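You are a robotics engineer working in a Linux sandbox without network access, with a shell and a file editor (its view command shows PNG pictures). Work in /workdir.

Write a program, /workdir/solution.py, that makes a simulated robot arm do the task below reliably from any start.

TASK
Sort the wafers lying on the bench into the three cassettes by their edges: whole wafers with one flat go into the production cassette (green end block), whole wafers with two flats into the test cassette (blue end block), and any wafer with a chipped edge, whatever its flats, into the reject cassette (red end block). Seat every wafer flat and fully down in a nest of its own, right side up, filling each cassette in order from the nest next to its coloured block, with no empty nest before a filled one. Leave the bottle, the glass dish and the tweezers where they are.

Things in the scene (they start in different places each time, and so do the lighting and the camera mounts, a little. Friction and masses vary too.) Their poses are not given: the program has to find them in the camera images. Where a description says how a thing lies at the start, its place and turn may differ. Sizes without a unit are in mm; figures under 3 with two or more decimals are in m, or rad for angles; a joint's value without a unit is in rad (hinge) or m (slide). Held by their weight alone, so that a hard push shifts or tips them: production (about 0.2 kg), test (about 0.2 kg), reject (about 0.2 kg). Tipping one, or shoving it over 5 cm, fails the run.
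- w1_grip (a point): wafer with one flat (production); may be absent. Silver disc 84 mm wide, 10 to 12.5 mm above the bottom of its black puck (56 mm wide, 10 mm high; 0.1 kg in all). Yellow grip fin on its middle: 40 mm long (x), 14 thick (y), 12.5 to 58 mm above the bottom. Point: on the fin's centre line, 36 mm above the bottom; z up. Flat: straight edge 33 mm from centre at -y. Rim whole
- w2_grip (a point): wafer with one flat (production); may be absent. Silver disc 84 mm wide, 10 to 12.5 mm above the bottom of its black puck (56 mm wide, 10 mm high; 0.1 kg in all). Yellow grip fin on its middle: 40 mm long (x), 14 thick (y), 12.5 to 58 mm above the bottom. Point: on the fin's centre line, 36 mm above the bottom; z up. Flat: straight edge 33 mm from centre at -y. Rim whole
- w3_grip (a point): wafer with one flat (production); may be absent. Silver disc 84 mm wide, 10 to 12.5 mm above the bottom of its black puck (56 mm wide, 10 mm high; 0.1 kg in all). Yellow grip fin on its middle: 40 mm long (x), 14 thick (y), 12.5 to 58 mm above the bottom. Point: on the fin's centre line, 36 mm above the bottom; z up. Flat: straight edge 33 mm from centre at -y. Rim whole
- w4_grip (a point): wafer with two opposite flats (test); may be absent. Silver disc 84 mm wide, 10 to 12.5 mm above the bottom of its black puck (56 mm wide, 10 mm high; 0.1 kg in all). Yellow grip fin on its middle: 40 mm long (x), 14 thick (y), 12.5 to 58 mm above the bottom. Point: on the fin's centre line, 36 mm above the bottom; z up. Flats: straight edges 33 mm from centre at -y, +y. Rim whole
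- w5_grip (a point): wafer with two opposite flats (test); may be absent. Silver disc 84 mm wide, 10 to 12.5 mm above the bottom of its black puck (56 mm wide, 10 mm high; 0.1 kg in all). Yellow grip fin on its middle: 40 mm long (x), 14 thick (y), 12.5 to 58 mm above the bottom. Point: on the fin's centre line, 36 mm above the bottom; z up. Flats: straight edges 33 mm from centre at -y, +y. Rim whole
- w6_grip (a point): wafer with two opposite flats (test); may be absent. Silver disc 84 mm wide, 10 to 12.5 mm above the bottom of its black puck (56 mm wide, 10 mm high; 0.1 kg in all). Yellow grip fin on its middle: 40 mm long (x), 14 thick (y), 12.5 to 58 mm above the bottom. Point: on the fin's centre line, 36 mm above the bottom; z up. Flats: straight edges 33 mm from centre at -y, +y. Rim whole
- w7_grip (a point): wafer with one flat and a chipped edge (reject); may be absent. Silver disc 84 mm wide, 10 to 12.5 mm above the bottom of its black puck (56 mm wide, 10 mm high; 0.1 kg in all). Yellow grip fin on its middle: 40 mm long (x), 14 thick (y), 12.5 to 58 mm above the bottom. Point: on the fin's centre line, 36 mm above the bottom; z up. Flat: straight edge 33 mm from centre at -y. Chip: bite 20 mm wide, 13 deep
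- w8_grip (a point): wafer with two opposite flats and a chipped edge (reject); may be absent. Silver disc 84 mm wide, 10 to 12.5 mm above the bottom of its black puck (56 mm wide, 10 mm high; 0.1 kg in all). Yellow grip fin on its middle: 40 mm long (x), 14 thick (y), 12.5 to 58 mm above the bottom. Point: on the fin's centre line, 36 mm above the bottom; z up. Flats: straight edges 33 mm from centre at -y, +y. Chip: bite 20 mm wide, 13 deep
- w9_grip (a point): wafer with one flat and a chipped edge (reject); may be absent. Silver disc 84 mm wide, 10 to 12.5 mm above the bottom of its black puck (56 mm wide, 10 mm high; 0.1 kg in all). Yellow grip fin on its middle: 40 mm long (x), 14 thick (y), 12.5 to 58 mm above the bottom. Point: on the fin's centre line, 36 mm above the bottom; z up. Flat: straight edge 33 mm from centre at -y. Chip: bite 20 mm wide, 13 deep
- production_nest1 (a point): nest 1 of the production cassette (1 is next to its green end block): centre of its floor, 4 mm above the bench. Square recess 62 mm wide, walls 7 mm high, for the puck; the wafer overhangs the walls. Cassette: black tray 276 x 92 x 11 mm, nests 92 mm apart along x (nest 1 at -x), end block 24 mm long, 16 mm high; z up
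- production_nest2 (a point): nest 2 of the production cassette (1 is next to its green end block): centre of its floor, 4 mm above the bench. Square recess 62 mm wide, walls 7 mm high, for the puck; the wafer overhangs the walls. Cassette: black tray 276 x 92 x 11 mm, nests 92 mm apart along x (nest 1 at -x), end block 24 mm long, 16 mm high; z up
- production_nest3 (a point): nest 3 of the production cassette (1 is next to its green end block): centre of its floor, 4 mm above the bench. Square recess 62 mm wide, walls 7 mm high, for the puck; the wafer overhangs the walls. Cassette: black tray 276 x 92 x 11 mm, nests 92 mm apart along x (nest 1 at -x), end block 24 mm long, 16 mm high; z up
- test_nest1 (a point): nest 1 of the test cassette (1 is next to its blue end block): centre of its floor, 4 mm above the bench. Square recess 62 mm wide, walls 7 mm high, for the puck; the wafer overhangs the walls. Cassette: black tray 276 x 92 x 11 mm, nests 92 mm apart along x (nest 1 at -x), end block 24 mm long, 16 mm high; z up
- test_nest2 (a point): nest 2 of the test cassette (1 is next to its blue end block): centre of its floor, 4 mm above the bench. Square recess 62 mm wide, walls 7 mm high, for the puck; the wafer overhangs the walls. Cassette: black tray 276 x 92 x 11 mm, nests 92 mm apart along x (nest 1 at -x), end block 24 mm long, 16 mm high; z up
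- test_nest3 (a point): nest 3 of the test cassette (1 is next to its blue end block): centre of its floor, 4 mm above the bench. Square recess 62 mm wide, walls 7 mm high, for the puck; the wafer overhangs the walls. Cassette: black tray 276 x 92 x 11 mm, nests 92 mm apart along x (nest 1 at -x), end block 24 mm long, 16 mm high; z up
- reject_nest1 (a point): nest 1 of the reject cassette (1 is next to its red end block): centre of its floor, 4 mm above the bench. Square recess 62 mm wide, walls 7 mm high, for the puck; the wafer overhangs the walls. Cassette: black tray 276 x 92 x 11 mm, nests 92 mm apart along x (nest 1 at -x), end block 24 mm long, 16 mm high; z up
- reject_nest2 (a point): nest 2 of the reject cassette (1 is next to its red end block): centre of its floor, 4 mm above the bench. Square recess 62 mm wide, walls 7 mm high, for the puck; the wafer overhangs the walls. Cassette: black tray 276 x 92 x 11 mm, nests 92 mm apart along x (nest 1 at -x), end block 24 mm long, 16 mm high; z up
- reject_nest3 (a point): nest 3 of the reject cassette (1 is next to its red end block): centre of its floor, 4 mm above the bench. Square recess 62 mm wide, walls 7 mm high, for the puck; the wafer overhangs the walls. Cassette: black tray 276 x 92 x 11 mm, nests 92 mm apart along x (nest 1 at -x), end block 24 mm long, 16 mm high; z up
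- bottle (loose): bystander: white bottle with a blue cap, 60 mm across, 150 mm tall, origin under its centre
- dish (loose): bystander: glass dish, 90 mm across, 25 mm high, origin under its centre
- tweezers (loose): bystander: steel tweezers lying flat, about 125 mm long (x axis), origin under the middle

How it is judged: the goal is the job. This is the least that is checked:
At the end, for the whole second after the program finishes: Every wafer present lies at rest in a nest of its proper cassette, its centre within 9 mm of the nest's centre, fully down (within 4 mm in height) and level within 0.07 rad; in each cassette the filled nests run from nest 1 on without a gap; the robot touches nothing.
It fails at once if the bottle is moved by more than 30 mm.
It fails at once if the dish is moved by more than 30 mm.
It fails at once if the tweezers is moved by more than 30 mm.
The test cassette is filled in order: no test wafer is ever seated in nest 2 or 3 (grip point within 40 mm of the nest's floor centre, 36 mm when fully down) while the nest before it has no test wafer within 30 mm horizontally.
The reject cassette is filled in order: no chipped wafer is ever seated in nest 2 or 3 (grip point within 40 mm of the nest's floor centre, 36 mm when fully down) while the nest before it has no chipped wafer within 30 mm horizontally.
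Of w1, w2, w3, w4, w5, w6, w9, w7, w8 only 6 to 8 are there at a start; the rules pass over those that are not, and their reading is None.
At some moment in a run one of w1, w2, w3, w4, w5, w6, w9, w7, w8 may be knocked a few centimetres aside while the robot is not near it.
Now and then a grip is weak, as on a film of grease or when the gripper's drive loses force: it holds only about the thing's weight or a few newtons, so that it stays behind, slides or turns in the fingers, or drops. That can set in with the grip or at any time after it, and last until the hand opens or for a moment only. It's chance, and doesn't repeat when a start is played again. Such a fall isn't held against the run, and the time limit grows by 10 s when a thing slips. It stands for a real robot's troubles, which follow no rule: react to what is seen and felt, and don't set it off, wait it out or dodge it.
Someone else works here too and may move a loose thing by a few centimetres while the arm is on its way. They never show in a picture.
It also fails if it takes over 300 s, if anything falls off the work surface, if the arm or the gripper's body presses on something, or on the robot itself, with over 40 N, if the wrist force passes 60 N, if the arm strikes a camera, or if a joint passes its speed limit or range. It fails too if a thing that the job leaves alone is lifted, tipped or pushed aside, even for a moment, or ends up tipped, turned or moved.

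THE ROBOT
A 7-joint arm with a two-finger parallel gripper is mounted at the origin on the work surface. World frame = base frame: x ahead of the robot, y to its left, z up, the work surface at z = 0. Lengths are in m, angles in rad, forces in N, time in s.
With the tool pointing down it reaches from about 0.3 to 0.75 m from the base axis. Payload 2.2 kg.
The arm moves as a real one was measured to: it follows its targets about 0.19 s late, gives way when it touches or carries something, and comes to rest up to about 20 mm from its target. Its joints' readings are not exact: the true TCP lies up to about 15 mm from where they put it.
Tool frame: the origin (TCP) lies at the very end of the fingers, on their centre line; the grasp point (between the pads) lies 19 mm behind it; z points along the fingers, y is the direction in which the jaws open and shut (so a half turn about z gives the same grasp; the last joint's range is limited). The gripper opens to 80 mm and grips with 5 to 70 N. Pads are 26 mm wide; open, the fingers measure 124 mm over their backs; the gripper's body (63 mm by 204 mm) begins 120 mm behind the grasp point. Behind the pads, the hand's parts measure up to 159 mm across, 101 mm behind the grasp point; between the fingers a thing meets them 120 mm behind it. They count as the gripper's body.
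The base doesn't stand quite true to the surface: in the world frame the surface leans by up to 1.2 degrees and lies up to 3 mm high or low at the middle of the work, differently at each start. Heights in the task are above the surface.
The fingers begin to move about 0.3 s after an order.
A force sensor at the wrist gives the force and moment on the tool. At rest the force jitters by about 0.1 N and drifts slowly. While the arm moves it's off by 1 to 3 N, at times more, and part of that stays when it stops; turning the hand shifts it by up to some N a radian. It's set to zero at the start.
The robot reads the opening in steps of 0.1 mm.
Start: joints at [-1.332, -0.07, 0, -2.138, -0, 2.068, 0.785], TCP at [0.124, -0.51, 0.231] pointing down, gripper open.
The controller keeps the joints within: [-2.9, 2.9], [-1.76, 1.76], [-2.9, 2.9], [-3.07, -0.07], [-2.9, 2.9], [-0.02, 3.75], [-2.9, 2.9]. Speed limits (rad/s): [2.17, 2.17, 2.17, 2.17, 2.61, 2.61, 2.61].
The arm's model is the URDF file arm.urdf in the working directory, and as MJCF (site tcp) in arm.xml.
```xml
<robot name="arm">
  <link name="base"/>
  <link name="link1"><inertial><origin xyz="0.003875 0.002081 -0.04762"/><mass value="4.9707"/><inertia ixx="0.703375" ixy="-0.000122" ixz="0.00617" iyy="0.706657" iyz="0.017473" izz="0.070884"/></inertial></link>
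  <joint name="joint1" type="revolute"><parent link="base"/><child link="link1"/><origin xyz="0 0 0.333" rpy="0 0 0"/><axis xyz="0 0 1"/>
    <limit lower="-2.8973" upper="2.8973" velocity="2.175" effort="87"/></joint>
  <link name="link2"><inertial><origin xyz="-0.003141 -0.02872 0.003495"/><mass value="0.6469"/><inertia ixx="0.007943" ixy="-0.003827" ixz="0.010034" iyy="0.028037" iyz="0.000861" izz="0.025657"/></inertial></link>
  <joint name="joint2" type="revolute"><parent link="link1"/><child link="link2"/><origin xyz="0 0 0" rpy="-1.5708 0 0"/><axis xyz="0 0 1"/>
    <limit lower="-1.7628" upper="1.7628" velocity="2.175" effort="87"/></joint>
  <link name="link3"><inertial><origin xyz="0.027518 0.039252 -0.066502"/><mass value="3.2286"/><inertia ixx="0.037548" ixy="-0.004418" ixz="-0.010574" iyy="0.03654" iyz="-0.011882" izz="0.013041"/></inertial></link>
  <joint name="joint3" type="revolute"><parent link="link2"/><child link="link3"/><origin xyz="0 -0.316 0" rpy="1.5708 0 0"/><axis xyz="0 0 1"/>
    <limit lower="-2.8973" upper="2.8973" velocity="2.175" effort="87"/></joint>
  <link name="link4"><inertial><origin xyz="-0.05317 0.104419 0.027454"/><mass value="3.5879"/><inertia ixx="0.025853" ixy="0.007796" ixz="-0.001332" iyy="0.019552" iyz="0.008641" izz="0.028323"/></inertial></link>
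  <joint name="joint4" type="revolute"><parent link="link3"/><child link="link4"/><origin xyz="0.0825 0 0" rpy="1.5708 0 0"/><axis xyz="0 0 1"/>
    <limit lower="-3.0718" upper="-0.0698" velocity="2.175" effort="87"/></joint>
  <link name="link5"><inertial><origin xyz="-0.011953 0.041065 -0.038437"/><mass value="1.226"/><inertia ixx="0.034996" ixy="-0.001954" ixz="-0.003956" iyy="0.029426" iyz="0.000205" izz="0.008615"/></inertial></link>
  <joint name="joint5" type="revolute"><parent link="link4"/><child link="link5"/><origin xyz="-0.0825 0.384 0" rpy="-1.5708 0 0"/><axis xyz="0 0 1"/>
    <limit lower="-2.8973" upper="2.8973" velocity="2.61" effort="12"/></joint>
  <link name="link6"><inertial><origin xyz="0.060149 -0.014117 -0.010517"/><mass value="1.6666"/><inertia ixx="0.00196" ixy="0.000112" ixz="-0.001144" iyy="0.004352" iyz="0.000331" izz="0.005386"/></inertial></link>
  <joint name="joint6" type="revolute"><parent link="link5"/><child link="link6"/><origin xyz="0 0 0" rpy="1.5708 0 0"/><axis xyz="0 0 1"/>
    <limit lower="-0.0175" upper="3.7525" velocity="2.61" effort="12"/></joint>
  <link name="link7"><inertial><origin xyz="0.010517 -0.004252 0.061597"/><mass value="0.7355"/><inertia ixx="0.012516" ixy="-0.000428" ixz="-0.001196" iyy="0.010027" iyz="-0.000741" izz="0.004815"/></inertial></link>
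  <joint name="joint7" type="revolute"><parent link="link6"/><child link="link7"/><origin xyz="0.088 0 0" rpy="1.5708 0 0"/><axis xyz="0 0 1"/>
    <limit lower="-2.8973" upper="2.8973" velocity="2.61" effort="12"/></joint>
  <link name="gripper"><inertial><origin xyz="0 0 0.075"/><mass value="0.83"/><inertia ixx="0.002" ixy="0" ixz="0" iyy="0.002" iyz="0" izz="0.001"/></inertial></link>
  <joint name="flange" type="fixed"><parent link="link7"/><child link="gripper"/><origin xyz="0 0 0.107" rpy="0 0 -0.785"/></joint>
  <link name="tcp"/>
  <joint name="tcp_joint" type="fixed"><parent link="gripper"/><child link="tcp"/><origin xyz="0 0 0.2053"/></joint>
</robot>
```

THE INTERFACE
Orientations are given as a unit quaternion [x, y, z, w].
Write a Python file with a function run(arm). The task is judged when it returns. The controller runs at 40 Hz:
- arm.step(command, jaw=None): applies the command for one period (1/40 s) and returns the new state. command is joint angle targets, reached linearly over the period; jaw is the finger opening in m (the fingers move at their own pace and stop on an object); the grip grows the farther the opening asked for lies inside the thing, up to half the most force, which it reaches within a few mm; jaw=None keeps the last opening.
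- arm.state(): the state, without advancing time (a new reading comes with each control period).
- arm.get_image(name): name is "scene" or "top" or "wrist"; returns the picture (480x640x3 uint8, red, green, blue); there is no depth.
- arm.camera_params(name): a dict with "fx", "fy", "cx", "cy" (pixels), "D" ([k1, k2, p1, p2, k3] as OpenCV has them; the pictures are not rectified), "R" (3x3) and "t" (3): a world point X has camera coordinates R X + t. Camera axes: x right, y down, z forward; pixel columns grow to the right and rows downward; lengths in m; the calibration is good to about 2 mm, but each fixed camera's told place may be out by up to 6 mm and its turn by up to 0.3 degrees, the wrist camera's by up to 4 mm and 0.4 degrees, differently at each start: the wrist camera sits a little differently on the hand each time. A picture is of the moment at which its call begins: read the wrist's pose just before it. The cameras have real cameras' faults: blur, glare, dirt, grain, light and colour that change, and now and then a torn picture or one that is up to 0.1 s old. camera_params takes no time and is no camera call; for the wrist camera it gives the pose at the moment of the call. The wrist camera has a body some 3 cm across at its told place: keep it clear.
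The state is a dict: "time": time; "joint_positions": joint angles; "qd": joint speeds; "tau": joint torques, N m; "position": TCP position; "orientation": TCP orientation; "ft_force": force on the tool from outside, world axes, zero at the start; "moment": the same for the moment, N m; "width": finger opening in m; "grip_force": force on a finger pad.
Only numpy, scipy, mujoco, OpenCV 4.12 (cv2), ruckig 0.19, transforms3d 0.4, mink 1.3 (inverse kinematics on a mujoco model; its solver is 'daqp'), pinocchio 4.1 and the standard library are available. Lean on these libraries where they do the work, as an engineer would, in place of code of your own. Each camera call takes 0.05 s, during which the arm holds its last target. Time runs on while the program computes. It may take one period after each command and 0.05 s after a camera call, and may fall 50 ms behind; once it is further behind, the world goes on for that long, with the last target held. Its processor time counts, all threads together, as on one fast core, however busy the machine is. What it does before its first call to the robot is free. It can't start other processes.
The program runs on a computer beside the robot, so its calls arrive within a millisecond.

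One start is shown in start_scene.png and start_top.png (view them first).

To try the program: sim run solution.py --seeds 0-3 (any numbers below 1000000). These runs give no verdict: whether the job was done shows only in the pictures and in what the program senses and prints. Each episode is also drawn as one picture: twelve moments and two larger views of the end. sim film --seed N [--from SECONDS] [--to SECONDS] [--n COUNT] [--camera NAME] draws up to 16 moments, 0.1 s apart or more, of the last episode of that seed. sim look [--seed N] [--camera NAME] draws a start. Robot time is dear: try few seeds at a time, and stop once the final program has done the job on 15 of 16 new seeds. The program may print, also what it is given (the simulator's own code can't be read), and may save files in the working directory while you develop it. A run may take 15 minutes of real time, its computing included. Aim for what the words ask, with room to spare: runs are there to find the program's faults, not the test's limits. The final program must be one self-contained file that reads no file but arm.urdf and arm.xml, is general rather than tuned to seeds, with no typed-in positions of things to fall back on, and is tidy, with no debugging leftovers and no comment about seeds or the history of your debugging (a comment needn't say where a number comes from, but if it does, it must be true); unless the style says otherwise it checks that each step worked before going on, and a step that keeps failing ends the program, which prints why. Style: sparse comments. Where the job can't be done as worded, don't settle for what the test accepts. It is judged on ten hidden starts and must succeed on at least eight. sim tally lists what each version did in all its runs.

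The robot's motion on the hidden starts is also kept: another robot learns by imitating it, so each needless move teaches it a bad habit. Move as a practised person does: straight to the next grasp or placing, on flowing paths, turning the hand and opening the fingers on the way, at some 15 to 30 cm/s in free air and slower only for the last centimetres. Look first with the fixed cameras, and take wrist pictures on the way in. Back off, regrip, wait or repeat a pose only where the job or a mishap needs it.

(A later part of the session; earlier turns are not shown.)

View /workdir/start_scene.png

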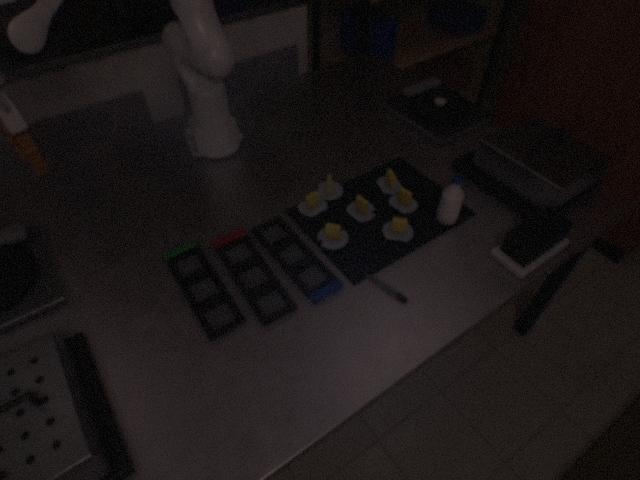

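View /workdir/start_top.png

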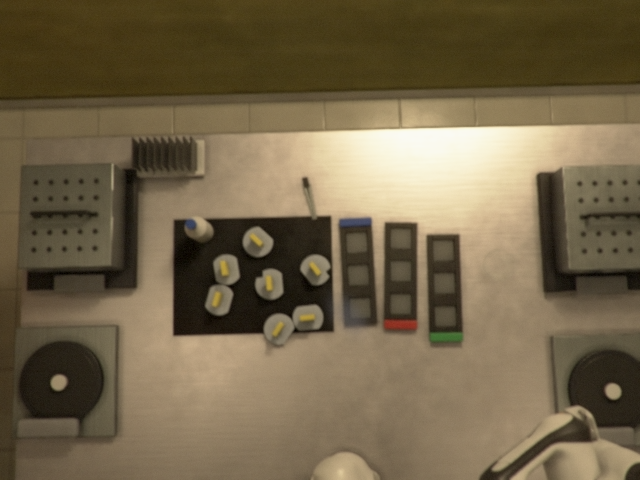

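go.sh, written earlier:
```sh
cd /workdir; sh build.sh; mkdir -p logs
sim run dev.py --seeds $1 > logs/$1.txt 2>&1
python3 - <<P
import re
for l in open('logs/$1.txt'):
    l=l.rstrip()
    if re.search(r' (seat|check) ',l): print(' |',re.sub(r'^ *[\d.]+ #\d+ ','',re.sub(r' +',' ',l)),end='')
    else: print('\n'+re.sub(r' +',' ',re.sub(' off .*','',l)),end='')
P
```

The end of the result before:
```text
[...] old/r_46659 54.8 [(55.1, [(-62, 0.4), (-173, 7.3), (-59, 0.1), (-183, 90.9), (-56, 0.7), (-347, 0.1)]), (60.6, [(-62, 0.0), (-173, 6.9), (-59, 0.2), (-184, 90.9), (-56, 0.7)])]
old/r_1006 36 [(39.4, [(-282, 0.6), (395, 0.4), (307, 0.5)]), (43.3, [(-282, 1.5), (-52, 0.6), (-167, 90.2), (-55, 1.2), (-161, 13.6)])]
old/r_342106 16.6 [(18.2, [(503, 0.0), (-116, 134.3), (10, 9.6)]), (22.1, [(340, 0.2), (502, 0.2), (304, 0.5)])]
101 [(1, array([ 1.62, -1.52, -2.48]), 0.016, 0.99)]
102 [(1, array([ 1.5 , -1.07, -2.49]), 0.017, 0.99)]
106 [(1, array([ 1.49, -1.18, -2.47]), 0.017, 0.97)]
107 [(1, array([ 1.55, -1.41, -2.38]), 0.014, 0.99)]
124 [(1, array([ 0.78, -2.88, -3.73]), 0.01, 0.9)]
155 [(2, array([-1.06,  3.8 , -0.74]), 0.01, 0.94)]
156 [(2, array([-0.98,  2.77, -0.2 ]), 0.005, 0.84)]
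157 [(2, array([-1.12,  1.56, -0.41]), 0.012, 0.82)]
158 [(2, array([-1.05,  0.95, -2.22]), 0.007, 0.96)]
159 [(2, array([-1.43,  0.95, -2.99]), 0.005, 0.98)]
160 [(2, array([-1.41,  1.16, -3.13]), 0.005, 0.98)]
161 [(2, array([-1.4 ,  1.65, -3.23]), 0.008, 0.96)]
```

```bash
cd /workdir && cat > t12.py <<'E'
from lib import *
from multiprocessing import Pool
def work(arg):
    fn,tk=arg
    d=pickle.load(open(f'data/{fn}.pkl','rb'));S=[]
    for t,n,a in d['extra']:
        if a[0]=='C' and a[4]: last=a
        if a[0]=='close': kind=a[1]
        if a[0]=='seat' and t<tk: tr=Pose(*last[4][:2]);S.append((kind,a[1],tr(Cassette.nest(a[1])),tr.R,[]))
    for p in d['pics']:
        if p[0]=='wrist' and p[1]['time']>tk+.5:
            v=mkview(p)
            for k,i,c,R,o in S:
                if len(o)<6 and apart(v.tcp,c)<.22 and np.mean([v.shows(c+x) for x in RIM.points[::6]])>.8:
                    w=Wafer(Pose(c,R));w.upset=True;r=w.observe(v,[],.04) and w.observe(v,[],.04)
                    if r and w.dbg[1]>.8: o.append(np.linalg.norm(np.cross(r.R[:,2],R[:,2])))
    return fn,tk,[(k[:4],i,round(float(np.median(o)),3) if o else None) for k,i,c,R,o in S]
for r in Pool(4).map(work,(('r_51857',58.9),('old/r_386852',64.0),('old/r_9756',49.1),('old/r_412084',16.1),('old/r_332785',52.1),('old/r_369128',48.2),('old/r_46659',54.8),('old/r_1006',36),('old/r_342106',16.6),('old/r_45305',16.3),('old/r_87507',11.5),('old/r_30922',31),('old/r_322768',31.1),('old/r_194054',11.6))): print(r)
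d=pickle.load(open('data/r_51857.pkl','rb'));P=[p for p in d['pics'] if p[0]=='top'];T=[]
for i in (len(P)-12,len(P)-3):
    v=mkview(P[i]);u=v.project(np.array([.55,-.047,.01]));im=np.mean([mkview(p).image for p in P[i:i+3]],0).astype(np.uint8)
    T.append(cv2.resize(cv2.getRectSubPix(im,(70,130),tuple(u))[...,::-1],None,fx=6,fy=6,interpolation=cv2.INTER_CUBIC));print(P[i][1]['time'])
tile(T,2)
E
OMP_NUM_THREADS=1 OPENBLAS_NUM_THREADS=1 python3 t12.py; sim film --seed 303 --from 58.7 --to 61.2 --n 6 --camera scene
```

View /workdir/m.png

```text
('r_51857', 58.9, [('reje', 0, None), ('test', 0, None), ('reje', 1, None), ('test', 1, None), ('prod', 0, None), ('prod', 1, None), ('prod', 2, None)])
('old/r_386852', 64.0, [('prod', 0, 0.021), ('test', 0, 0.016), ('prod', 1, 0.021), ('reje', 0, None), ('prod', 2, 0.021), ('test', 1, 0.016), ('reje', 1, None)])
('old/r_9756', 49.1, [('reje', 0, 0.024), ('test', 0, 0.017), ('prod', 0, 0.026), ('reje', 1, 0.019), ('test', 1, 0.012), ('prod', 1, 0.024)])
('old/r_412084', 16.1, [('prod', 0, 0.023), ('prod', 1, 0.031)])
('old/r_332785', 52.1, [('test', 0, None), ('reje', 0, None), ('test', 1, None), ('test', 2, None), ('prod', 0, None)])
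('old/r_369128', 48.2, [('reje', 0, None), ('prod', 0, 0.012), ('reje', 1, 0.016), ('prod', 1, 0.016), ('prod', 2, 0.008)])
('old/r_46659', 54.8, [('test', 0, None), ('reje', 0, 0.01), ('prod', 0, 0.014), ('reje', 1, None), ('reje', 2, None), ('test', 1, 0.013)])
('old/r_1006', 36, [('test', 0, 0.027), ('prod', 0, 0.021), ('reje', 0, 0.02), ('reje', 1, 0.01)])
('old/r_342106', 16.6, [('reje', 0, 0.021), ('prod', 0, 0.013)])
('old/r_45305', 16.3, [('prod', 0, 0.02), ('reje', 0, None)])
('old/r_87507', 11.5, [('reje', 0, 0.013)])
('old/r_30922', 31, [('prod', 0, 0.029), ('prod', 1, 0.017), ('reje', 0, 0.02), ('test', 0, 0.008)])
('old/r_322768', 31.1, [('prod', 0, 0.023), ('test', 0, 0.02), ('reje', 0, 0.021), ('prod', 1, 0.027)])
('old/r_194054', 11.6, [('test', 0, 0.003)])
47.575
59.125
picture: /workdir/pics/part_1_303.png
```

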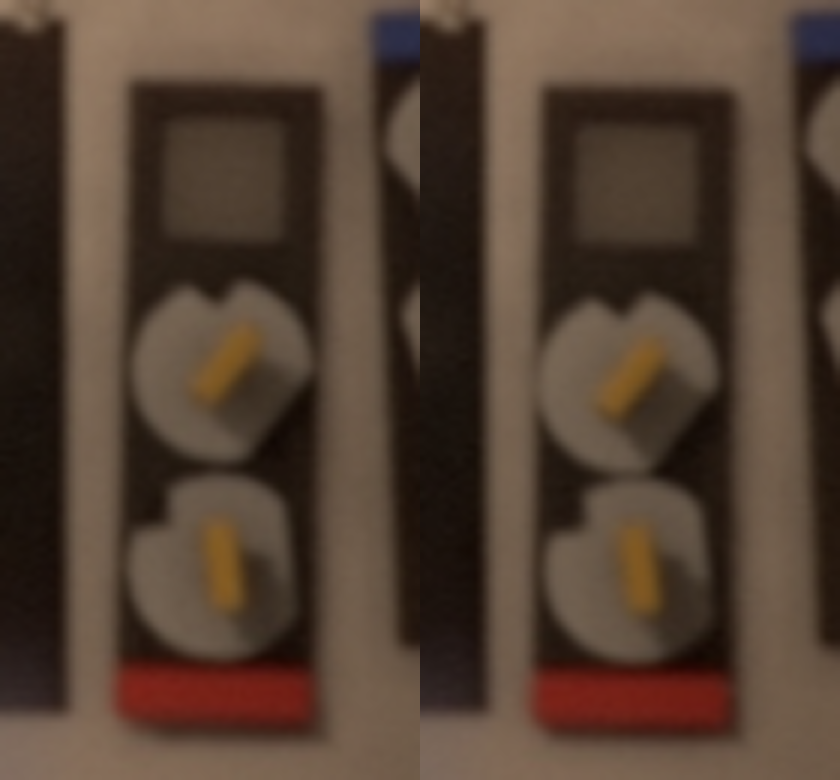

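```bash
cd /workdir && cat > fin.py <<'E'
import subprocess,sys,re,cv2,numpy as np
out=subprocess.run(['sim','run','solution.py','--seeds',sys.argv[1]],capture_output=True,text=True).stdout;open(f'logs/fin_{sys.argv[1]}.txt','w').write(out);print(out)
for s,t in re.findall(r'seed (\d+): \w+ \(([\d.]+) s',out):
    o=subprocess.run(['sim','film','--seed',s,'--from',str(float(t)-8.3),'--to',str(float(t)-8.2),'--n','1','--camera','top'],capture_output=True,text=True).stdout;print(o.strip(),cv2.imread(o.split()[-1]).shape)
E
md5sum solution.py; python3 fin.py 304-307; python3 ends.py pics/film_*_30{4,5,6,7}.png
```

View /workdir/m2.png

```text
0c84bbfc9ed476d1d952d41109ba7617  solution.py
seed 304: ran (73.05 s)
  peaks (forces smoothed over 0.04 s; joint_speed as a share of its limit): {'wrist_N': 8.77, 'joint_speed': 0.52}
  printed:
    The puck caught on the nest's wall.
    The puck caught on the nest's wall.
    Seated: 2 reject, 3 production, 3 test
seed 305: ran (75.25 s)
  peaks (forces smoothed over 0.04 s; joint_speed as a share of its limit): {'wrist_N': 9.36, 'joint_speed': 0.65}; upsets: ['production was moved 32 mm at 5.5 s', 'w4 knocked at 26.0 s']
  printed:
    A wafer is not as expected; looking again from above.
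    A wafer is not as expected; looking again from above.
    Seated: 3 reject, 2 production, 3 test
seed 306: ran (62.93 s, 0.05 s of it while the program computed)
  peaks (forces smoothed over 0.04 s; joint_speed as a share of its limit): {'wrist_N': 8.61, 'joint_speed': 0.7}; upsets: ['w1 was moved 31 mm at 2.1 s']
  printed:
    Seated: 2 reject, 2 production, 3 test
seed 307: ran (53.68 s)
  peaks (forces smoothed over 0.04 s; joint_speed as a share of its limit): {'wrist_N': 7.89, 'joint_speed': 0.45}
  printed:
    Seated: 1 reject, 3 production, 2 test
seed 304 drawn, picture: /workdir/pics/film_61_304.png
seed 305 drawn, picture: /workdir/pics/film_61_305.png
seed 306 drawn, picture: /workdir/pics/film_61_306.png
seed 307 drawn, picture: /workdir/pics/film_61_307.png
4 run

picture: /workdir/pics/part_2_304.png (450, 1200, 3)
picture: /workdir/pics/part_3_305.png (450, 1200, 3)
picture: /workdir/pics/part_4_306.png (450, 1200, 3)
picture: /workdir/pics/part_5_307.png (450, 1200, 3)
```

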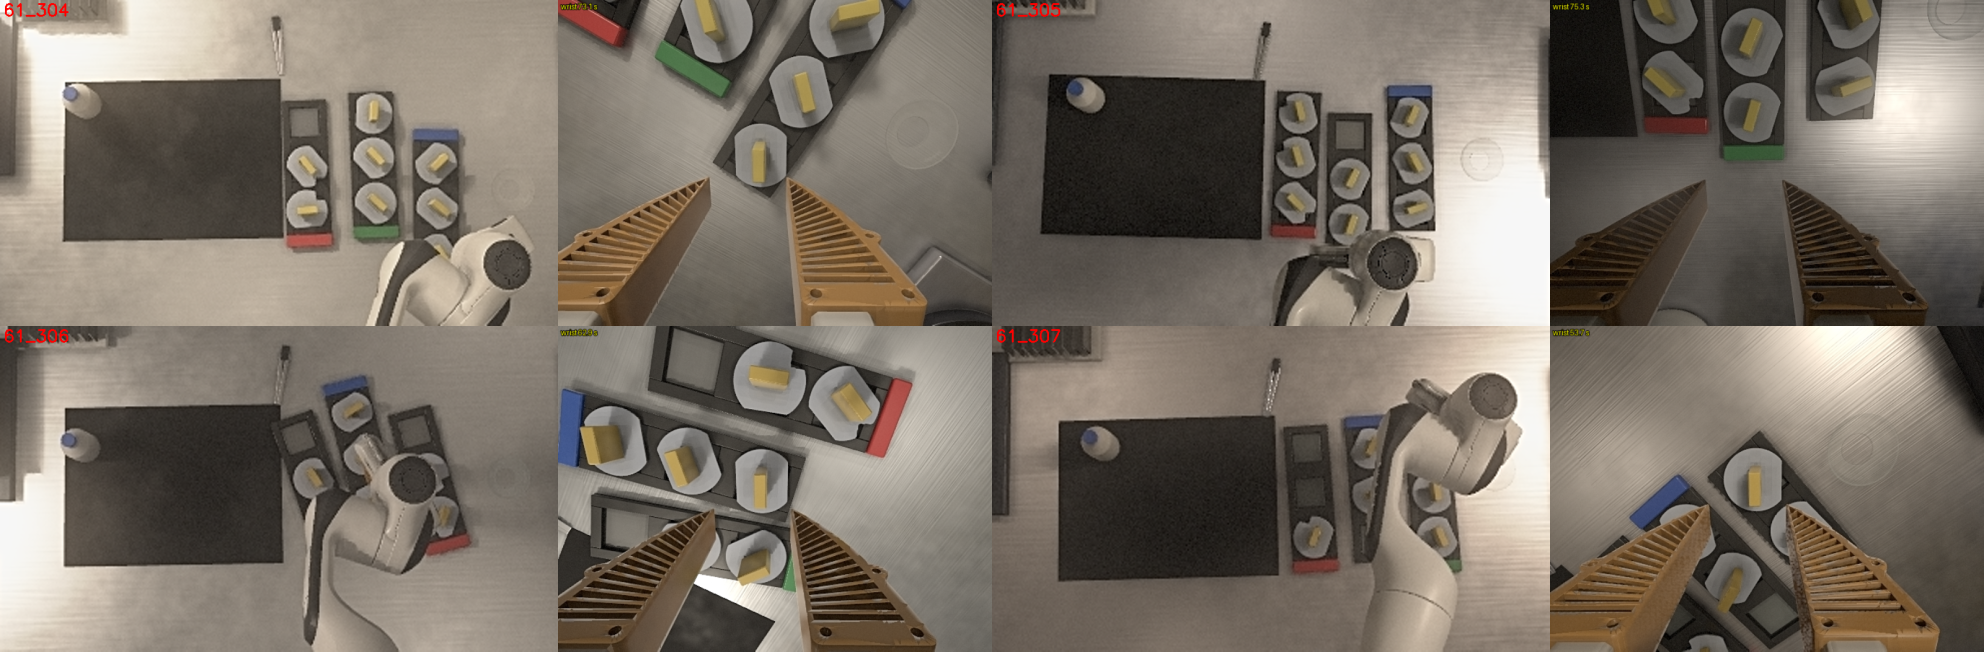

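```bash
cd /workdir && ls data/r_* | sed 's/.*r_//;s/.pkl//' >> good.txt; mv data/r_*.pkl data/old/; sh go.sh 304-305
```

```text

seed 304: ran (74.04 s, 0.57 s of it while the program computed)
 peaks (forces smoothed over 0.04 s; joint_speed as a share of its limit): {'wrist_N': 8.77, 'joint_speed': 0.52}
 printed:
 0.3 #2 survey 8 new 8 unmatched 0 vacated 0
 4.0 #9 close production True [-4. 3.2] -0.55 [418. 107. 7.] | seat 0 far 0.6 above -0.2 push 6.1 waited 1.45 hold [-0. -1. 26.] 0.03 | check [ 0.8 -0.8 0.8] 0.034
 10.9 #34 close reject True [-4. 3.7] 0.65 [592. 103. 9.] | seat 0 far 0.9 above 10.0 push 4.8 waited 1.75 hold [-2. -2. 25.] 0.25
 The puck caught on the nest's wall. | seat 0 far 0.5 above 9.9 push 5.0 waited 1.00 hold [-2. -2. 25.] 0.25
 The puck caught on the nest's wall. | seat 0 far 0.6 above 9.3 push 5.8 waited 1.07 hold [-2. -2. 25.] 0.25 | check [2.8 2.8 0.5] 0.009
 22.3 #71 close production True [-4.4 3.9] -0.77 [543. 201. 9.] | seat 1 far 0.7 above -1.3 push 4.3 waited 1.50 hold [-0. -1. 27.] 0.02 | check [ 0.9 -0.8 0. ] 0.029
 29.7 #97 close production True [ 3.1 -4.2] -0.74 [680. 93. 6.] | seat 2 far 0.8 above -0.8 push 3.2 waited 1.50 hold [-0. -2. 26.] -0.0 | check [ 0.3 -0.8 -1.8] 0.017
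 37.4 #123 close test True [4.3 3.8] -0.76 [654. 202. 9.] | seat 0 far 0.8 above -2.5 push 3.2 waited 1.48 hold [-1. -2. 28.] -0.02 | check [ 0. 0.7 -0.4] 0.017
 46.5 #149 close test True [2.8 1.8] -0.59 [342. 290. 8.] | seat 1 far 1.1 above -1.6 push 6.5 waited 1.53 hold [ 0. -1. 25.] -0.0 | check [-0.9 1.3 -0.5] 0.016
 56.1 #177 close reject True [3.6 3.5] 0.57 [515. 336. 11.] | seat 1 far 0.3 above -0.4 push 3.8 waited 1.62 hold [-0. -1. 28.] -0.01 | check [ 0.3 -0.6 0.7] 0.019
 64.6 #204 close test True [3.6 2.5] -0.72 [451. 492. 13.] | seat 2 far 0.5 above -1.4 push 7.4 waited 1.48 hold [ 1. -2. 27.] -0.07 | check [-0.3 1.8 -0.7] 0.02
 Seated: 2 reject, 3 production, 3 test
 saved data/r_399106.pkl
seed 305: ran (70.83 s, 0.66 s of it while the program computed)
 peaks (forces smoothed over 0.04 s; joint_speed as a share of its limit): {'wrist_N': 9.17, 'joint_speed': 0.54}; upsets: ['production was moved 32 mm at 5.5 s', 'w4 knocked at 26.0 s']
 printed:
 0.3 #2 survey 9 new 9 unmatched 0 vacated 0
 A wafer is not as expected; looking again from above.
 8.5 #26 close reject True [4. 4.] 0.71 [454. 76. 3.] | seat 0 far 0.7 above 1.3 push 4.9 waited 1.32 hold [-0. 2. 26.] -0.01 | check [ 0.2 -1. -0.2] 0.024
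 14.3 #50 close reject True [-4.3 4.1] 0.8 [575. 81. 3.] | seat 1 far 0.8 above -2.0 push 2.7 waited 1.40 hold [-0. 1. 26.] -0.0 | check [ 0.8 -0.2 -1.6] 0.023
 20.1 #73 close test True [3.3 4. ] -0.79 [673. 84. 4.] | seat 0 far 0.3 above -2.6 push 0.2 waited 1.45 hold [-0. 1. 26.] 0.0 | check [-0.2 0.7 -2.2] 0.013
 28.4 #99 close production True [-4.8 3.6] -0.7 [576. 185. 6.] | seat 0 far 0.9 above 0.3 push 6.9 waited 1.38 hold [-1. 1. 25.] 0.0 | check [ 0.8 -0.8 1. ] 0.016
 35.8 #124 close reject True [-2.8 3.8] 0.8 [465. 187. 4.] | seat 2 far 0.7 above -0.1 push 3.0 waited 1.40 hold [-0. 1. 25.] -0.01 | check [ 0.1 -0.8 -0.8] 0.029
 43.1 #149 close production True [-4.3 3.3] -0.69 [565. 297. 7.] | seat 1 far 0.9 above -2.1 push 3.5 waited 1.48 hold [-1. 1. 25.] 0.0 | check [ 0.3 -0.9 -1.5] 0.016
 51.7 #176 close test True [3.2 4.7] -0.8 [461. 297. 7.] | seat 1 far 0.5 above -2.7 push 2.4 waited 1.47 hold [-0. 1. 26.] -0.01 | check [ 0.5 1. -0.9] 0.015
 61.7 #205 close test True [3.9 4.5] -0.65 [466. 404. 9.] | seat 2 far 0.7 above -2.8 push -0.6 waited 1.50 hold [-0. 1. 25.] 0.0
 67.5 #226 survey 6 new 1 unmatched 0 vacated 1 | check [-0.3 0.6 -1.3] 0.009
 Seated: 3 reject, 2 production, 3 test
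 saved data/r_15094.pkl
seed 304 drawn, picture: /workdir/pics/film_63_304.png
seed 305 drawn, picture: /workdir/pics/film_63_305.png
2 run
```

```bash
cd /workdir && python3 show.py 399106 36:62 | cut -c1-160; cat > t7.py <<'E'
from lib import *
d=pickle.load(open('data/r_399106.pkl','rb'));L={n:a for t,n,a in d['extra'] if a[0]=='C'};T=[]
for n in (38,39,40,41,42,43,44,45):
    v=mkview(d['pics'][n]);p=Pose(*L[n][1][:2]);im=draw(v,[(p(np.r_[RIM.points,FIN.points,FLATS[1].points]),(0,255,0))],'',2)[340:800,380:840].copy();cv2.putText(im,str(n),(5,20),0,.7,(0,0,255),2);T.append(im)
tile(T,4,'m3.png');T=[]
d=pickle.load(open('data/r_15094.pkl','rb'));P=[(n,p) for n,p in enumerate(d['pics']) if p[0]=='top']
for i in range(0,len(P),3):
    im=np.median([mkview(p).image for n,p in P[i:i+3]],0).astype(np.uint8);v=View(im,P[i][1][2]);v.image=im;F=find_fins(v,balanced(v))
    if P[i][0] in (0,224) or i==3 or i==len(P)-3:
        print(P[i][0])
        for f in F: print('  ',f.xy*1e3,'%.1f %.1f c %.2f'%(f.length*1e3,f.width*1e3,f.contrast),f.light)
        T.append(draw(v,[(np.array([*f.xy,.04])+RIM.points[::3],(0,255,0)) for f in F],str(P[i][0])))
tile(T,2)
E
python3 t7.py; python3 show.py 15094 0:20 | cut -c1-100
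```

View /workdir/m3.png

View /workdir/m.png

```text
38 11.50 H 0.81 [ 0.35 -1.13 26.18] [ 0.01 -0.  ] w 12.2 g 35 None None far 196.6 above 1.1
39 11.88 H 0.81 [ 0.32 -1.18 26.55] [0.01 0.  ] w 12.1 g 35 None None far 196.8 above 11.3
40 12.25 H 0.82 [ 0.35 -1.21 26.82] [0.01 0.  ] w 12.1 g 35 None None far 176.2 above 78.6
41 12.45 H 0.81 [ 0.39 -1.23 26.98] [0.01 0.  ] w 12.0 g 35 [541.98 -32.76   3.67] [-0.17  0.01] 0.3 met 0.88 1.61 far 123.4 above 92.7
42 12.65 H 0.78 [-2.1  -1.51 25.72] [0.24 0.  ] w 12.0 g 35 [541.91 -32.89   4.69] [-0.5  -0.15] 0.5 met 0.74 1.2 far 64.5 above 92.3
43 12.85 H 0.85 [-2.27 -1.49 25.27] [0.24 0.  ] w 12.0 g 35 [541.7  -33.32   4.77] [-0.58 -0.21] 0.5 met 0.75 0.69 far 29.7 above 91.2
44 13.05 H 0.83 [-2.33 -1.47 25.06] [0.24 0.  ] w 12.0 g 35 [541.35 -33.48   4.66] [-0.59 -0.26] 0.5 met 0.79 0.3 far 31.2 above 82.9
45 13.25 H 0.88 [-2.33 -1.48 25.08] [0.24 0.  ] w 12.0 g 35 [540.9  -33.45   4.61] [-0.6  -0.26] 0.5 met 0.80 0.34 far 23.4 above 56.3
46 13.45 H 0.89 [-2.34 -1.49 25.06] [0.24 0.01] w 12.0 g 35 [540.37 -33.29   4.46] [-0.59 -0.23] 0.5 met 0.86 0.32 far 12.5 above 30.0
47 13.65 H 0.88 [-2.37 -1.49 25.06] [0.25 0.01] w 12.0 g 35 [540.19 -33.24   4.28] [-0.55 -0.21] 0.5 met 0.89 0.25 far 2.6 above 13.3
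48 13.85 H 0.88 [-2.43 -1.5  25.03] [0.25 0.01] w 12.0 g 35 [540.09 -33.18   4.21] [-0.51 -0.18] 0.5 met 0.89 0.2 far 1.8 above 10.9
49 14.05 H 0.87 [-2.45 -1.51 25.04] [0.25 0.01] w 12.0 g 35 [540.08 -33.15   4.19] [-0.48 -0.15] 0.5 met 0.90 0.19 far 1.7 above 11.3
50 15.62 H 0.86 [-2.45 -1.52 25.04] [0.25 0.01] w 12.0 g 35 [541.47 -34.03   4.32] [-0.43 -0.14] 0.6 met 0.83 0.39 far 36.0 above 88.3
51 15.82 H 0.85 [-2.45 -1.54 25.02] [0.25 0.01] w 12.0 g 35 [541.49 -34.01   4.37] [-0.4  -0.14] 0.6 met 0.77 0.3 far 38.2 above 86.6
52 16.02 H 0.88 [-2.38 -1.55 25.12] [0.24 0.01] w 12.0 g 35 [541.45 -33.83   4.4 ] [-0.39 -0.15] 0.6 met 0.78 0.4 far 25.5 above 81.3
53 16.23 H 0.87 [-2.39 -1.56 25.12] [0.24 0.01] w 12.0 g 35 [541.55 -33.43   4.58] [-0.41 -0.16] 0.6 met 0.81 0.35 far 5.8 above 57.3
54 16.43 H 0.89 [-2.41 -1.57 25.12] [0.25 0.01] w 12.0 g 35 [541.57 -32.87   4.6 ] [-0.44 -0.14] 0.6 met 0.89 0.24 far 1.2 above 30.0
55 17.98 H 0.87 [-2.42 -1.58 25.14] [0.25 0.01] w 12.0 g 35 [542.61 -33.87   4.25] [-0.4  -0.13] 0.8 met 0.82 0.41 far 35.4 above 86.0
56 18.18 H 0.87 [-2.43 -1.59 25.15] [0.25 0.01] w 12.0 g 35 [542.58 -33.89   4.26] [-0.37 -0.13] 0.8 met 0.81 0.31 far 38.1 above 86.7
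57 18.38 H 0.90 [-2.36 -1.6  25.24] [0.24 0.01] w 12.0 g 35 [542.51 -33.65   4.42] [-0.36 -0.12] 0.8 met 0.79 0.41 far 24.8 above 76.3
58 18.57 H 0.88 [-2.38 -1.6  25.25] [0.24 0.01] w 12.0 g 35 [542.68 -33.2    4.64] [-0.41 -0.12] 0.8 met 0.84 0.34 far 5.8 above 47.7
59 18.77 H 0.87 [-2.41 -1.61 25.24] [0.25 0.01] w 12.0 g 35 [542.67 -32.79   4.57] [-0.44 -0.08] 0.8 met 0.88 0.24 far 1.3 above 27.3
60 18.98 H 0.89 [-2.42 -1.62 25.22] [0.25 0.01] w 12.0 g 35 [542.62 -32.64   4.45] [-0.45 -0.06] 0.8 met 0.86 0.22 far 0.3 above 20.5
0
   [667.1   94.43] 35.9 15.9 c 0.64 [1.21 1.14 0.65]
   [571.01 193.8 ] 36.0 15.8 c 0.58 [1.09 1.02 0.56]
   [568.33  90.87] 36.8 14.8 c 0.60 [1.12 1.05 0.59]
   [560.87 303.16] 34.1 18.6 c 0.61 [1.09 1.02 0.52]
   [461.23 409.91] 35.0 19.0 c 0.58 [1.01 0.94 0.47]
   [454.67 303.27] 38.6 17.0 c 0.61 [1.07 1.01 0.53]
   [459.   195.06] 35.3 16.0 c 0.61 [1.09 1.03 0.56]
   [447.18  84.76] 35.9 15.9 c 0.64 [1.11 1.05 0.59]
   [ 353.47 -555.62] 30.9 9.6 c 0.24 [1.06 1.05 1.03]
17
   [666.84  94.69] 36.4 15.7 c 0.63 [1.17 1.1  0.63]
   [571.22 193.7 ] 35.6 16.3 c 0.65 [1.21 1.14 0.64]
   [568.2   90.82] 36.8 14.8 c 0.66 [1.24 1.16 0.67]
   [560.31 303.38] 36.3 18.3 c 0.67 [1.21 1.13 0.61]
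   [461.32 409.99] 36.1 18.7 c 0.56 [1.04 0.97 0.5 ]
   [455.45 303.95] 37.1 16.5 c 0.60 [1.03 0.97 0.51]
   [459.31 194.99] 36.2 15.7 c 0.57 [1.07 1.   0.55]
   [446.74  84.86] 35.8 14.8 c 0.63 [1.12 1.05 0.59]
224
   [656.99 -44.24] 38.9 14.9 c 0.64 [1.23 1.16 0.7 ]
   [ 653.87 -270.5 ] 38.2 15.2 c 0.64 [1.31 1.24 0.77]
   [566.05 -41.04] 36.6 14.2 c 0.58 [1.12 1.05 0.62]
   [ 524.81 -152.61] 34.7 14.1 c 0.42 [0.85 0.79 0.43]
   [ 515.48 -546.22] 48.9 9.2 c 0.21 [0.66 0.65 0.62]
   [472.01 -41.76] 34.8 15.2 c 0.47 [0.84 0.78 0.41]
   [ 353.12 -555.58] 31.3 9.3 c 0.27 [1.17 1.16 1.15]
228
   [656.85 -44.22] 35.6 15.3 c 0.64 [1.29 1.21 0.72]
   [ 653.45 -270.35] 37.7 15.1 c 0.66 [1.41 1.31 0.82]
   [567.48 -40.9 ] 34.8 14.0 c 0.45 [0.87 0.81 0.45]
   [ 523.62 -151.37] 35.2 14.4 c 0.42 [0.84 0.78 0.45]
   [470.94 -42.48] 35.2 15.1 c 0.39 [0.69 0.63 0.33]
   [ 430.92 -148.97] 32.9 12.3 c 0.28 [0.76 0.71 0.44]
3 0.88 W rel [-184.   27.  198.] [ 348.69 -548.86   -0.05] [0. 0.] 172.9 met 0.02 [0. 0.] -1.00 Fals
4 1.07 W rel [-151.   21.  181.] [ 350.01 -548.6     0.16] [0.01 0.  ] 172.8 met 0.03 [0. 0.] -1.00 
5 1.27 W rel [-113.   17.  163.] [ 347.81 -550.43    0.21] [ 0. -0.] 173.2 met 0.01 [0. 0.] -1.00 Fa
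6 1.48 W rel [-77.   3. 145.] [ 347.34 -542.68   -0.21] [ 0.01 -0.02] -140.9 met 0.06 [0. 0.] -1.00 
7 1.68 W rel [-48.  -5. 131.] [ 352.75 -541.29   -0.07] [0.01 0.  ] 113.5 met 0.15 [0. 0.] -1.00 Fal
8 1.88 W rel [-27. -11. 119.] [ 353.45 -540.92   -0.8 ] [-0.01 -0.  ] 113.5 met 0.12 [0. 0.] -1.00 F
9 2.08 W rel [-24. -13. 115.] [ 352.6  -541.39    0.22] [-0.02 -0.02] 112.5 met 0.17 [0. 0.] -1.00 F
10 2.27 W rel [-24. -13. 115.] [ 352.6  -541.39   -0.1 ] [-0. -0.] 116.1 met 0.14 [0. 0.] -1.00 Fals
11 2.48 W rel [-24. -13. 116.] [ 352.79 -541.56   -0.99] [-0.05 -0.02] 116.0 met 0.15 [0. 0.] -1.00 
12 2.67 W rel [-22. -14. 115.] [ 350.88 -541.19    0.17] [0.03 0.  ] 89.8 met 0.22 [0. 0.] -1.00 Fal
13 2.88 W rel [-22. -14. 114.] [ 351.  -541.2    0.4] [0.03 0.01] 89.3 met 0.21 [0. 0.] -1.00 False
14 3.08 W rel [-25. -13. 115.] [ 354.11 -541.37   -0.05] [0. 0.] 111.6 met 0.14 [0. 0.] -1.00 False
15 3.27 W rel [-25. -13. 114.] [ 354.22 -541.23    0.16] [-0.  0.] 112.1 met 0.16 [0. 0.] -1.00 Fals
16 3.48 W rel [-24. -13. 115.] [ 352.49 -541.42    0.06] [-0.01 -0.01] 111.7 met 0.17 [0. 0.] -1.00
```

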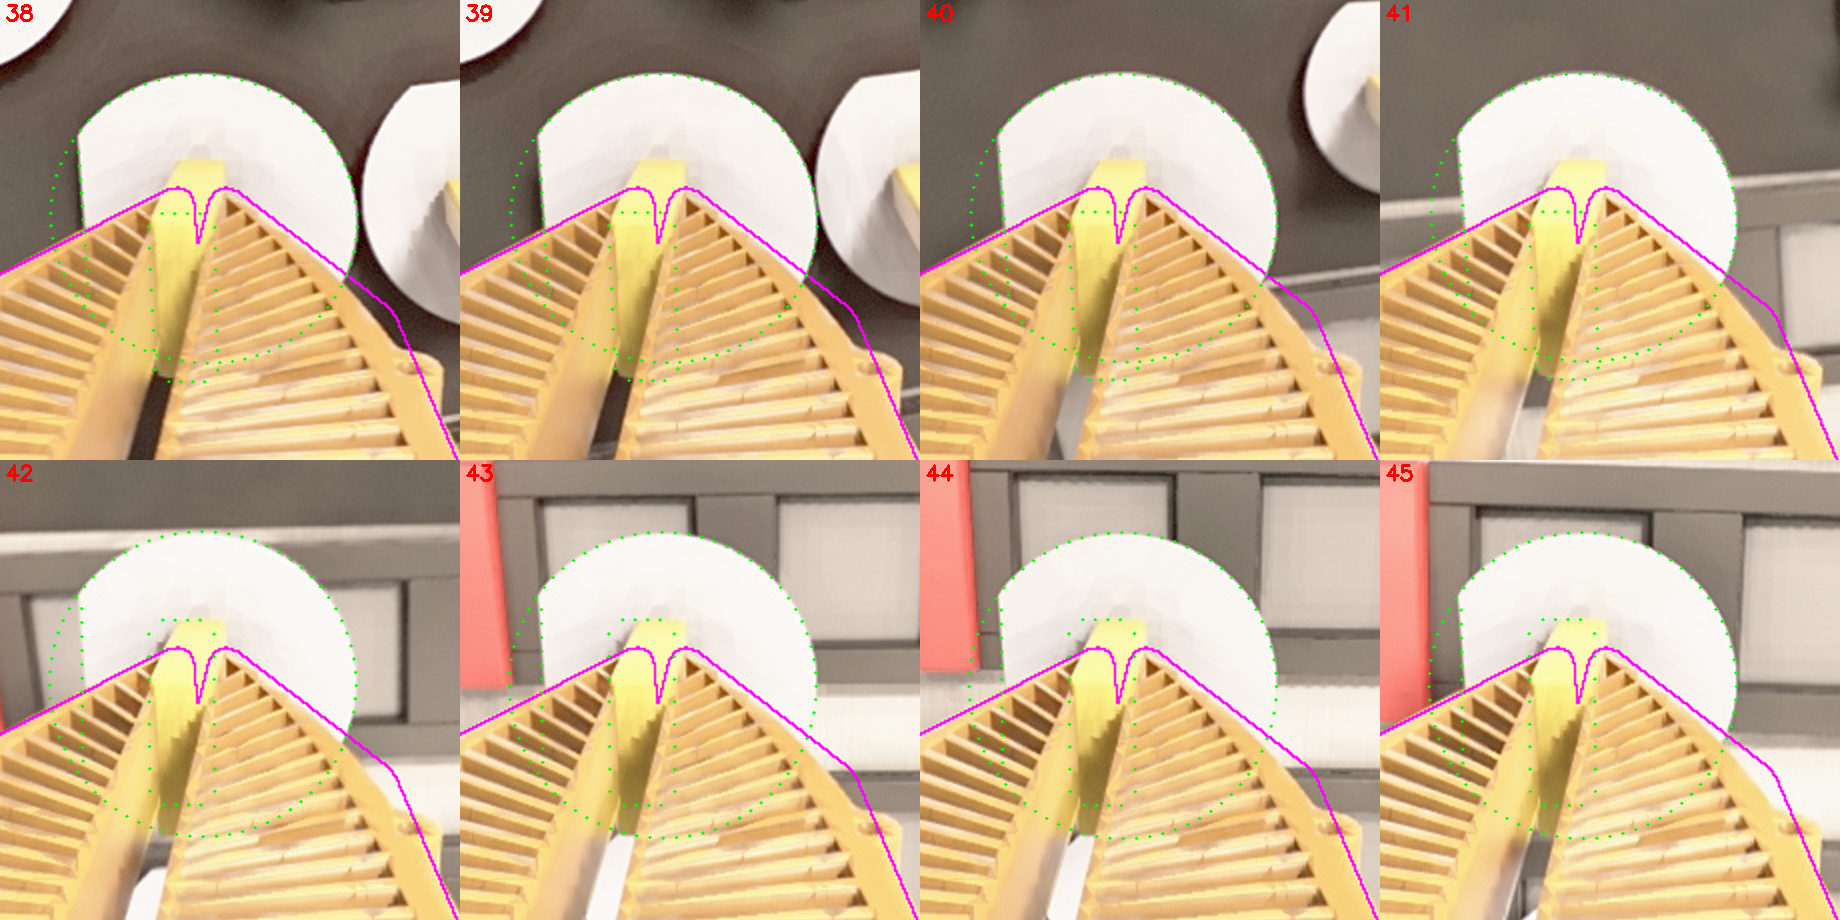

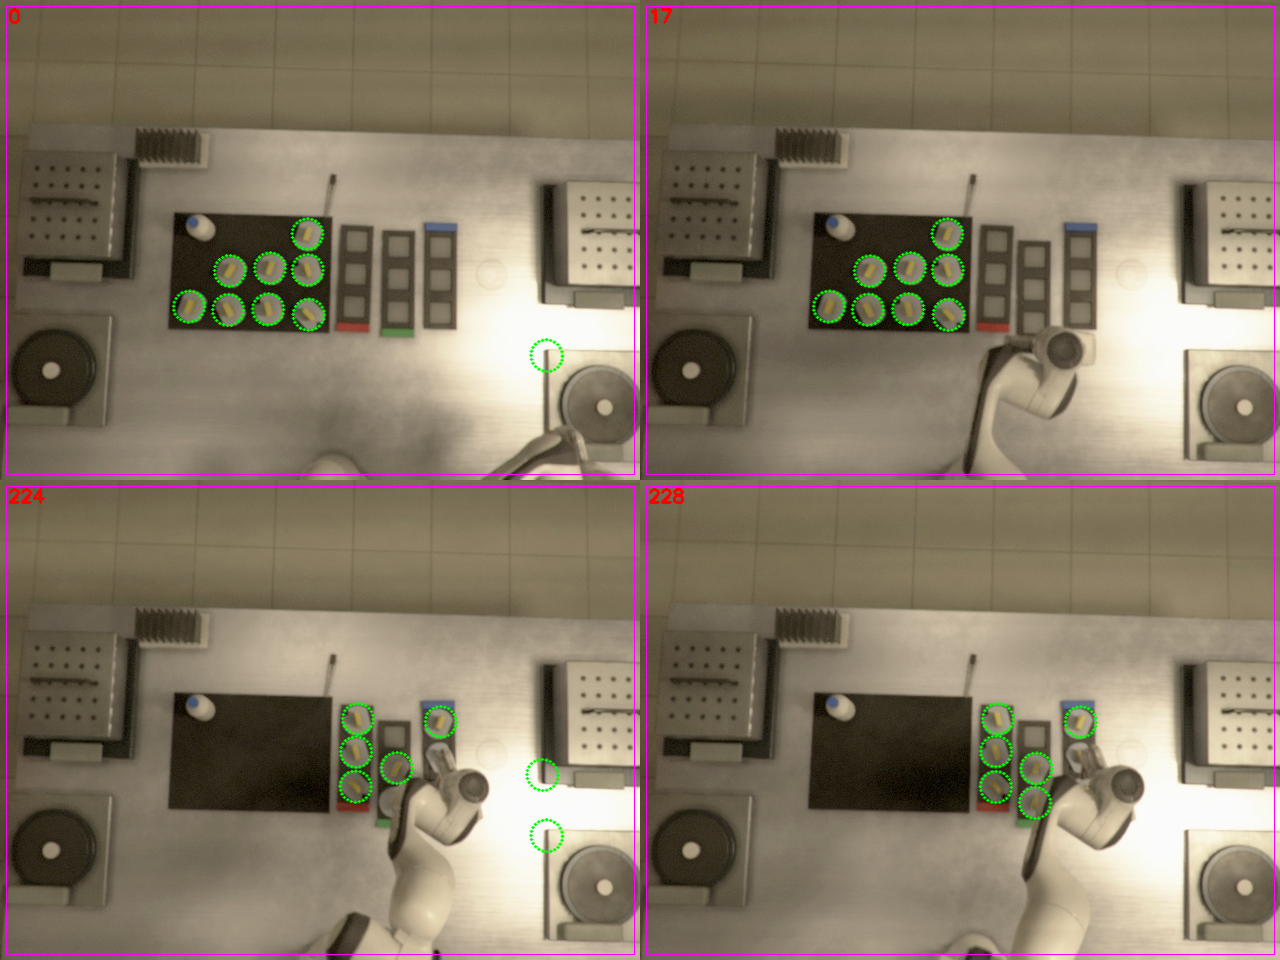

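```bash
cd /workdir && cp -r src src_v61; cat > e9.py <<'E'
from ed import *
between('e_vision.py','''            other, _, other_met = max((refine''','        self.dbg = (pose, met)\n        if met > 0.5:','''            fits = [refine(view, hidden, s, s, self.edges, moving=False) for s in starts]
            pad = view.tcp + view.hand @ pivot
            # Hanging below the pads, a wafer slides down far more readily than it turns or slides sideways.
            scores = [share - 0.5 * np.linalg.norm(fit.R[:, 2] - prior.R[:, 2])
                      - 20 * abs((pad - fit.p) @ fit.R[:, 0] - (pad - prior.p) @ prior.R[:, 0]) for fit, _, share in fits]
            if max(scores) > met + 0.1:
                pose, _, met = fits[np.argmax(scores)]
''')
s=open('t8.py').read().replace("(100403,116192,153982,302361,315539,86668)","open('good.txt').read().split()").replace("print(fn);print(r)","print(fn,r[-1],'maxpitch %.2f'%np.abs(r[:,4]).max())")
open('t8.py','w').write(s)
E
python3 e9.py; export OMP_NUM_THREADS=1 OPENBLAS_NUM_THREADS=1; python3 t8.py; cat > t13.py <<'E'
from lib import *
from multiprocessing import Pool
FILES=sorted(glob.glob('data/r_*.pkl'))+['data/old/r_%s.pkl'%k for k in open('good.txt').read().split()]
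def work(fn):
    d=pickle.load(open(fn,'rb'));P=[(n,p) for n,p in enumerate(d['pics']) if p[0]=='top'];R=[]
    K=[a[5][:2]/1e3 for t,n,a in d['extra'] if a[0]=='close']+[Pose(*a[4][:2])(Cassette.nest(a[6])) for t,n,a in d['extra'] if a[0]=='C' and a[4]]
    for i in range(0,len(P)-2,3):
        im=np.median([mkview(p).image for n,p in P[i:i+3]],0).astype(np.uint8);v=View(im,P[i][1][2])
        for f in find_fins(v,balanced(v)):
            u=v.project(np.array([*f.xy,.052]));y=(min(f.light[:2])-f.light[2])
            R.append((y/f.contrast,y,f.contrast,f.width*1e3,min(apart(f.xy,k) for k in K)*1e3,cv2.getRectSubPix(im,(15,15),tuple(u)).max(),fn[-12:],P[i][0],f.xy*1e3))
    return R
R=sum(Pool(4).map(work,FILES),[]);R.sort(key=lambda r:r[0]);print(len(R))
for r in R[:30]+[r for r in R[30:] if r[4]>110]: print(np.array(r[:6]),*r[6:])
E
python3 t13.py; sed -n 1,14p t3.py
```

```text
data/r_399106.pkl [60.    0.84  0.11 28.17  0.02  0.89 -2.42 25.22  0.25 11.99 35.  ] maxpitch 0.02
data/old/r_100403.pkl [99.    0.89 -0.26 29.73 -0.01  0.89 -0.15 29.84 -0.01 11.99 35.  ] maxpitch 0.03
data/old/r_116192.pkl [62.    0.88 -0.49 40.58  0.02  0.84 -2.94 37.78  0.24 13.31  6.81] maxpitch 0.02
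data/old/r_230994.pkl [178.     0.83   0.23  30.93  -0.04   0.84   0.08  31.75  -0.04  11.77  35.  ] maxpitch 0.04
data/old/r_369128.pkl [39.    0.94 -0.65 40.91 -0.02  0.94 -0.65 40.89 -0.02 13.2   8.13] maxpitch 0.02
data/old/r_46659.pkl [65.    0.93 -0.09 42.18  0.01  0.93 -0.1  42.29  0.01 13.64  3.51] maxpitch 0.01
data/old/r_332785.pkl [72.    0.93  0.43 30.43 -0.04  0.85  0.45 29.75 -0.04 12.1  34.97] maxpitch 0.04
data/old/r_386852.pkl [22.    0.78  0.91 32.34 -0.04  0.82  0.91 32.33 -0.04 11.88 35.  ] maxpitch 0.04
data/old/r_386852.pkl [85.    0.95  0.21 29.83 -0.02  0.95  0.32 30.2  -0.03 11.99 35.  ] maxpitch 0.02
data/old/r_9756.pkl [152.     0.8   -0.22  27.39  -0.01   0.88   0.66  29.76  -0.06  11.99  35.  ] maxpitch 0.01
data/old/r_175033.pkl [46.    0.96 -0.91 28.91  0.02  0.96 -0.9  28.93  0.02 11.99 35.  ] maxpitch 0.02
data/old/r_400641.pkl [116.     0.99  -0.42  40.82  -0.     0.97  -0.42  40.9   -0.    13.75   3.21] maxpitch 0.00
data/old/r_51857.pkl [15.    0.8  -0.71 44.15 -0.01  0.8  -0.72 44.39 -0.01 12.76 10.88] maxpitch 0.01
data/old/r_51857.pkl [83.    0.82 -0.38 29.57 -0.03  0.82 -0.38 29.57 -0.03 11.99 35.  ] maxpitch 0.03
230 0.007692516964568398 0.026177099999999953
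2698
[ -0.04  -0.01   0.21  18.31  43.44 126.  ] r_230994.pkl 235 [ 510.47 -158.11]
[  0.02   0.01   0.27   9.33 287.26 251.  ] /r_15094.pkl 224 [ 353.12 -555.58]
[  0.09   0.02   0.24   9.57 287.15 252.  ] /r_15094.pkl 0 [ 353.47 -555.62]
[  0.14   0.03   0.21   9.22 257.7  250.  ] /r_15094.pkl 224 [ 515.48 -546.22]
[  0.2    0.05   0.24  13.67  13.09 249.  ] r_315539.pkl 33 [429.45 -38.02]
[  0.27   0.08   0.29  14.61  13.68 251.  ] r_315539.pkl 105 [520.17 -33.51]
[  0.29   0.07   0.25  17.33 123.53 248.  ] r_175033.pkl 103 [ 327.05 -105.15]
[  0.3    0.09   0.32  14.54  13.66 245.  ] r_315539.pkl 82 [428.96 -37.57]
[  0.31   0.1    0.34  14.33  13.13 246.  ] r_315539.pkl 157 [429.61 -37.2 ]
[  0.31   0.09   0.3   15.74   4.18 143.  ] /r_13152.pkl 102 [628.62 260.57]
[  0.32   0.1    0.3   15.3    4.11 149.  ] /r_13152.pkl 131 [628.63 260.64]
[  0.34   0.11   0.33  14.19  13.8  242.  ] r_315539.pkl 105 [428.76 -37.85]
[  0.34   0.1    0.3   13.37  12.21 250.  ] r_315539.pkl 173 [430.73 -36.69]
[  0.34   0.12   0.34  14.89  13.94 250.  ] r_315539.pkl 157 [519.61 -33.93]
[  0.34   0.1    0.28  14.56   2.46 141.  ] /r_13152.pkl 113 [629.43 262.11]
[  0.36   0.12   0.34  14.17  13.05 249.  ] r_315539.pkl 130 [521.87 -32.25]
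[  0.4    0.16   0.4   16.13  13.74 240.  ] r_315539.pkl 173 [519.86 -33.88]
[  0.4    0.12   0.29  14.15  13.11 251.  ] r_315539.pkl 177 [521.5 -32.6]
[  0.44   0.12   0.28  13.81  12.47 251.  ] r_315539.pkl 130 [ 426.36 -147.64]
[  0.44   0.11   0.24  12.15  11.86 251.  ] r_315539.pkl 57 [ 430.6  -145.32]
[  0.48   0.26   0.55  16.04   5.9  151.  ] r_111791.pkl 73 [ 660.68 -181.67]
[  0.48   0.19   0.41  16.42  12.76 246.  ] r_315539.pkl 82 [ 424.89 -149.02]
[  0.48   0.23   0.49  16.26  16.26 208.  ] r_322768.pkl 47 [668.82 214.16]
[  0.48   0.22   0.46  15.78   5.93 145.  ] r_111791.pkl 111 [ 659.68 -181.38]
[  0.48   0.18   0.37  16.48  11.18 229.  ] r_315539.pkl 173 [ 600.33 -299.75]
[  0.49   0.21   0.44  16.68   5.3  142.  ] r_111791.pkl 150 [ 480.48 -292.68]
[  0.49   0.17   0.35  13.87  11.57 250.  ] r_315539.pkl 119 [ 429.07 -146.5 ]
[  0.49   0.24   0.48  15.37  12.3  176.  ] r_400641.pkl 0 [476.7  202.17]
[  0.49   0.23   0.46  15.96   6.42 146.  ] r_111791.pkl 150 [ 659.74 -181.93]
[  0.5    0.25   0.5   16.58   6.06 150.  ] r_111791.pkl 85 [ 660.02 -181.65]
[  0.76   0.33   0.43  16.52 199.06 252.  ] r_269272.pkl 9 [227.84 198.47]
[  0.91   0.25   0.28  17.81 237.19 252.  ] r_269272.pkl 87 [208.44 159.8 ]
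[  1.04   0.25   0.24  17.83 259.53 208.  ] r_153982.pkl 119 [ 221.54 -136.72]
from lib import *
def tops():
    for f in sorted(glob.glob('data/s??.pkl')):
        d=pickle.load(open(f,'rb'));yield f,View(np.median(d['top'],0).astype(np.uint8),d['top_p'])
    for f in sorted(glob.glob('data/r_*.pkl')):
        d=pickle.load(open(f,'rb'));P=[(n,p) for n,p in enumerate(d['pics']) if p[0]=='top']
        for i in range(0,len(P)-2,3):
            class A:
                ims=[mkview(p).image for n,p in P[i:i+3]]
                def state(s): return P[i+2][1][1]
                def step(s,*a): return s.state()
                def get_image(s,n): return s.ims.pop()
                def camera_params(s,n): return P[i][1][2]
            yield f+'#%d'%P[i+2][0],Robot(A(),M).top_view()
```

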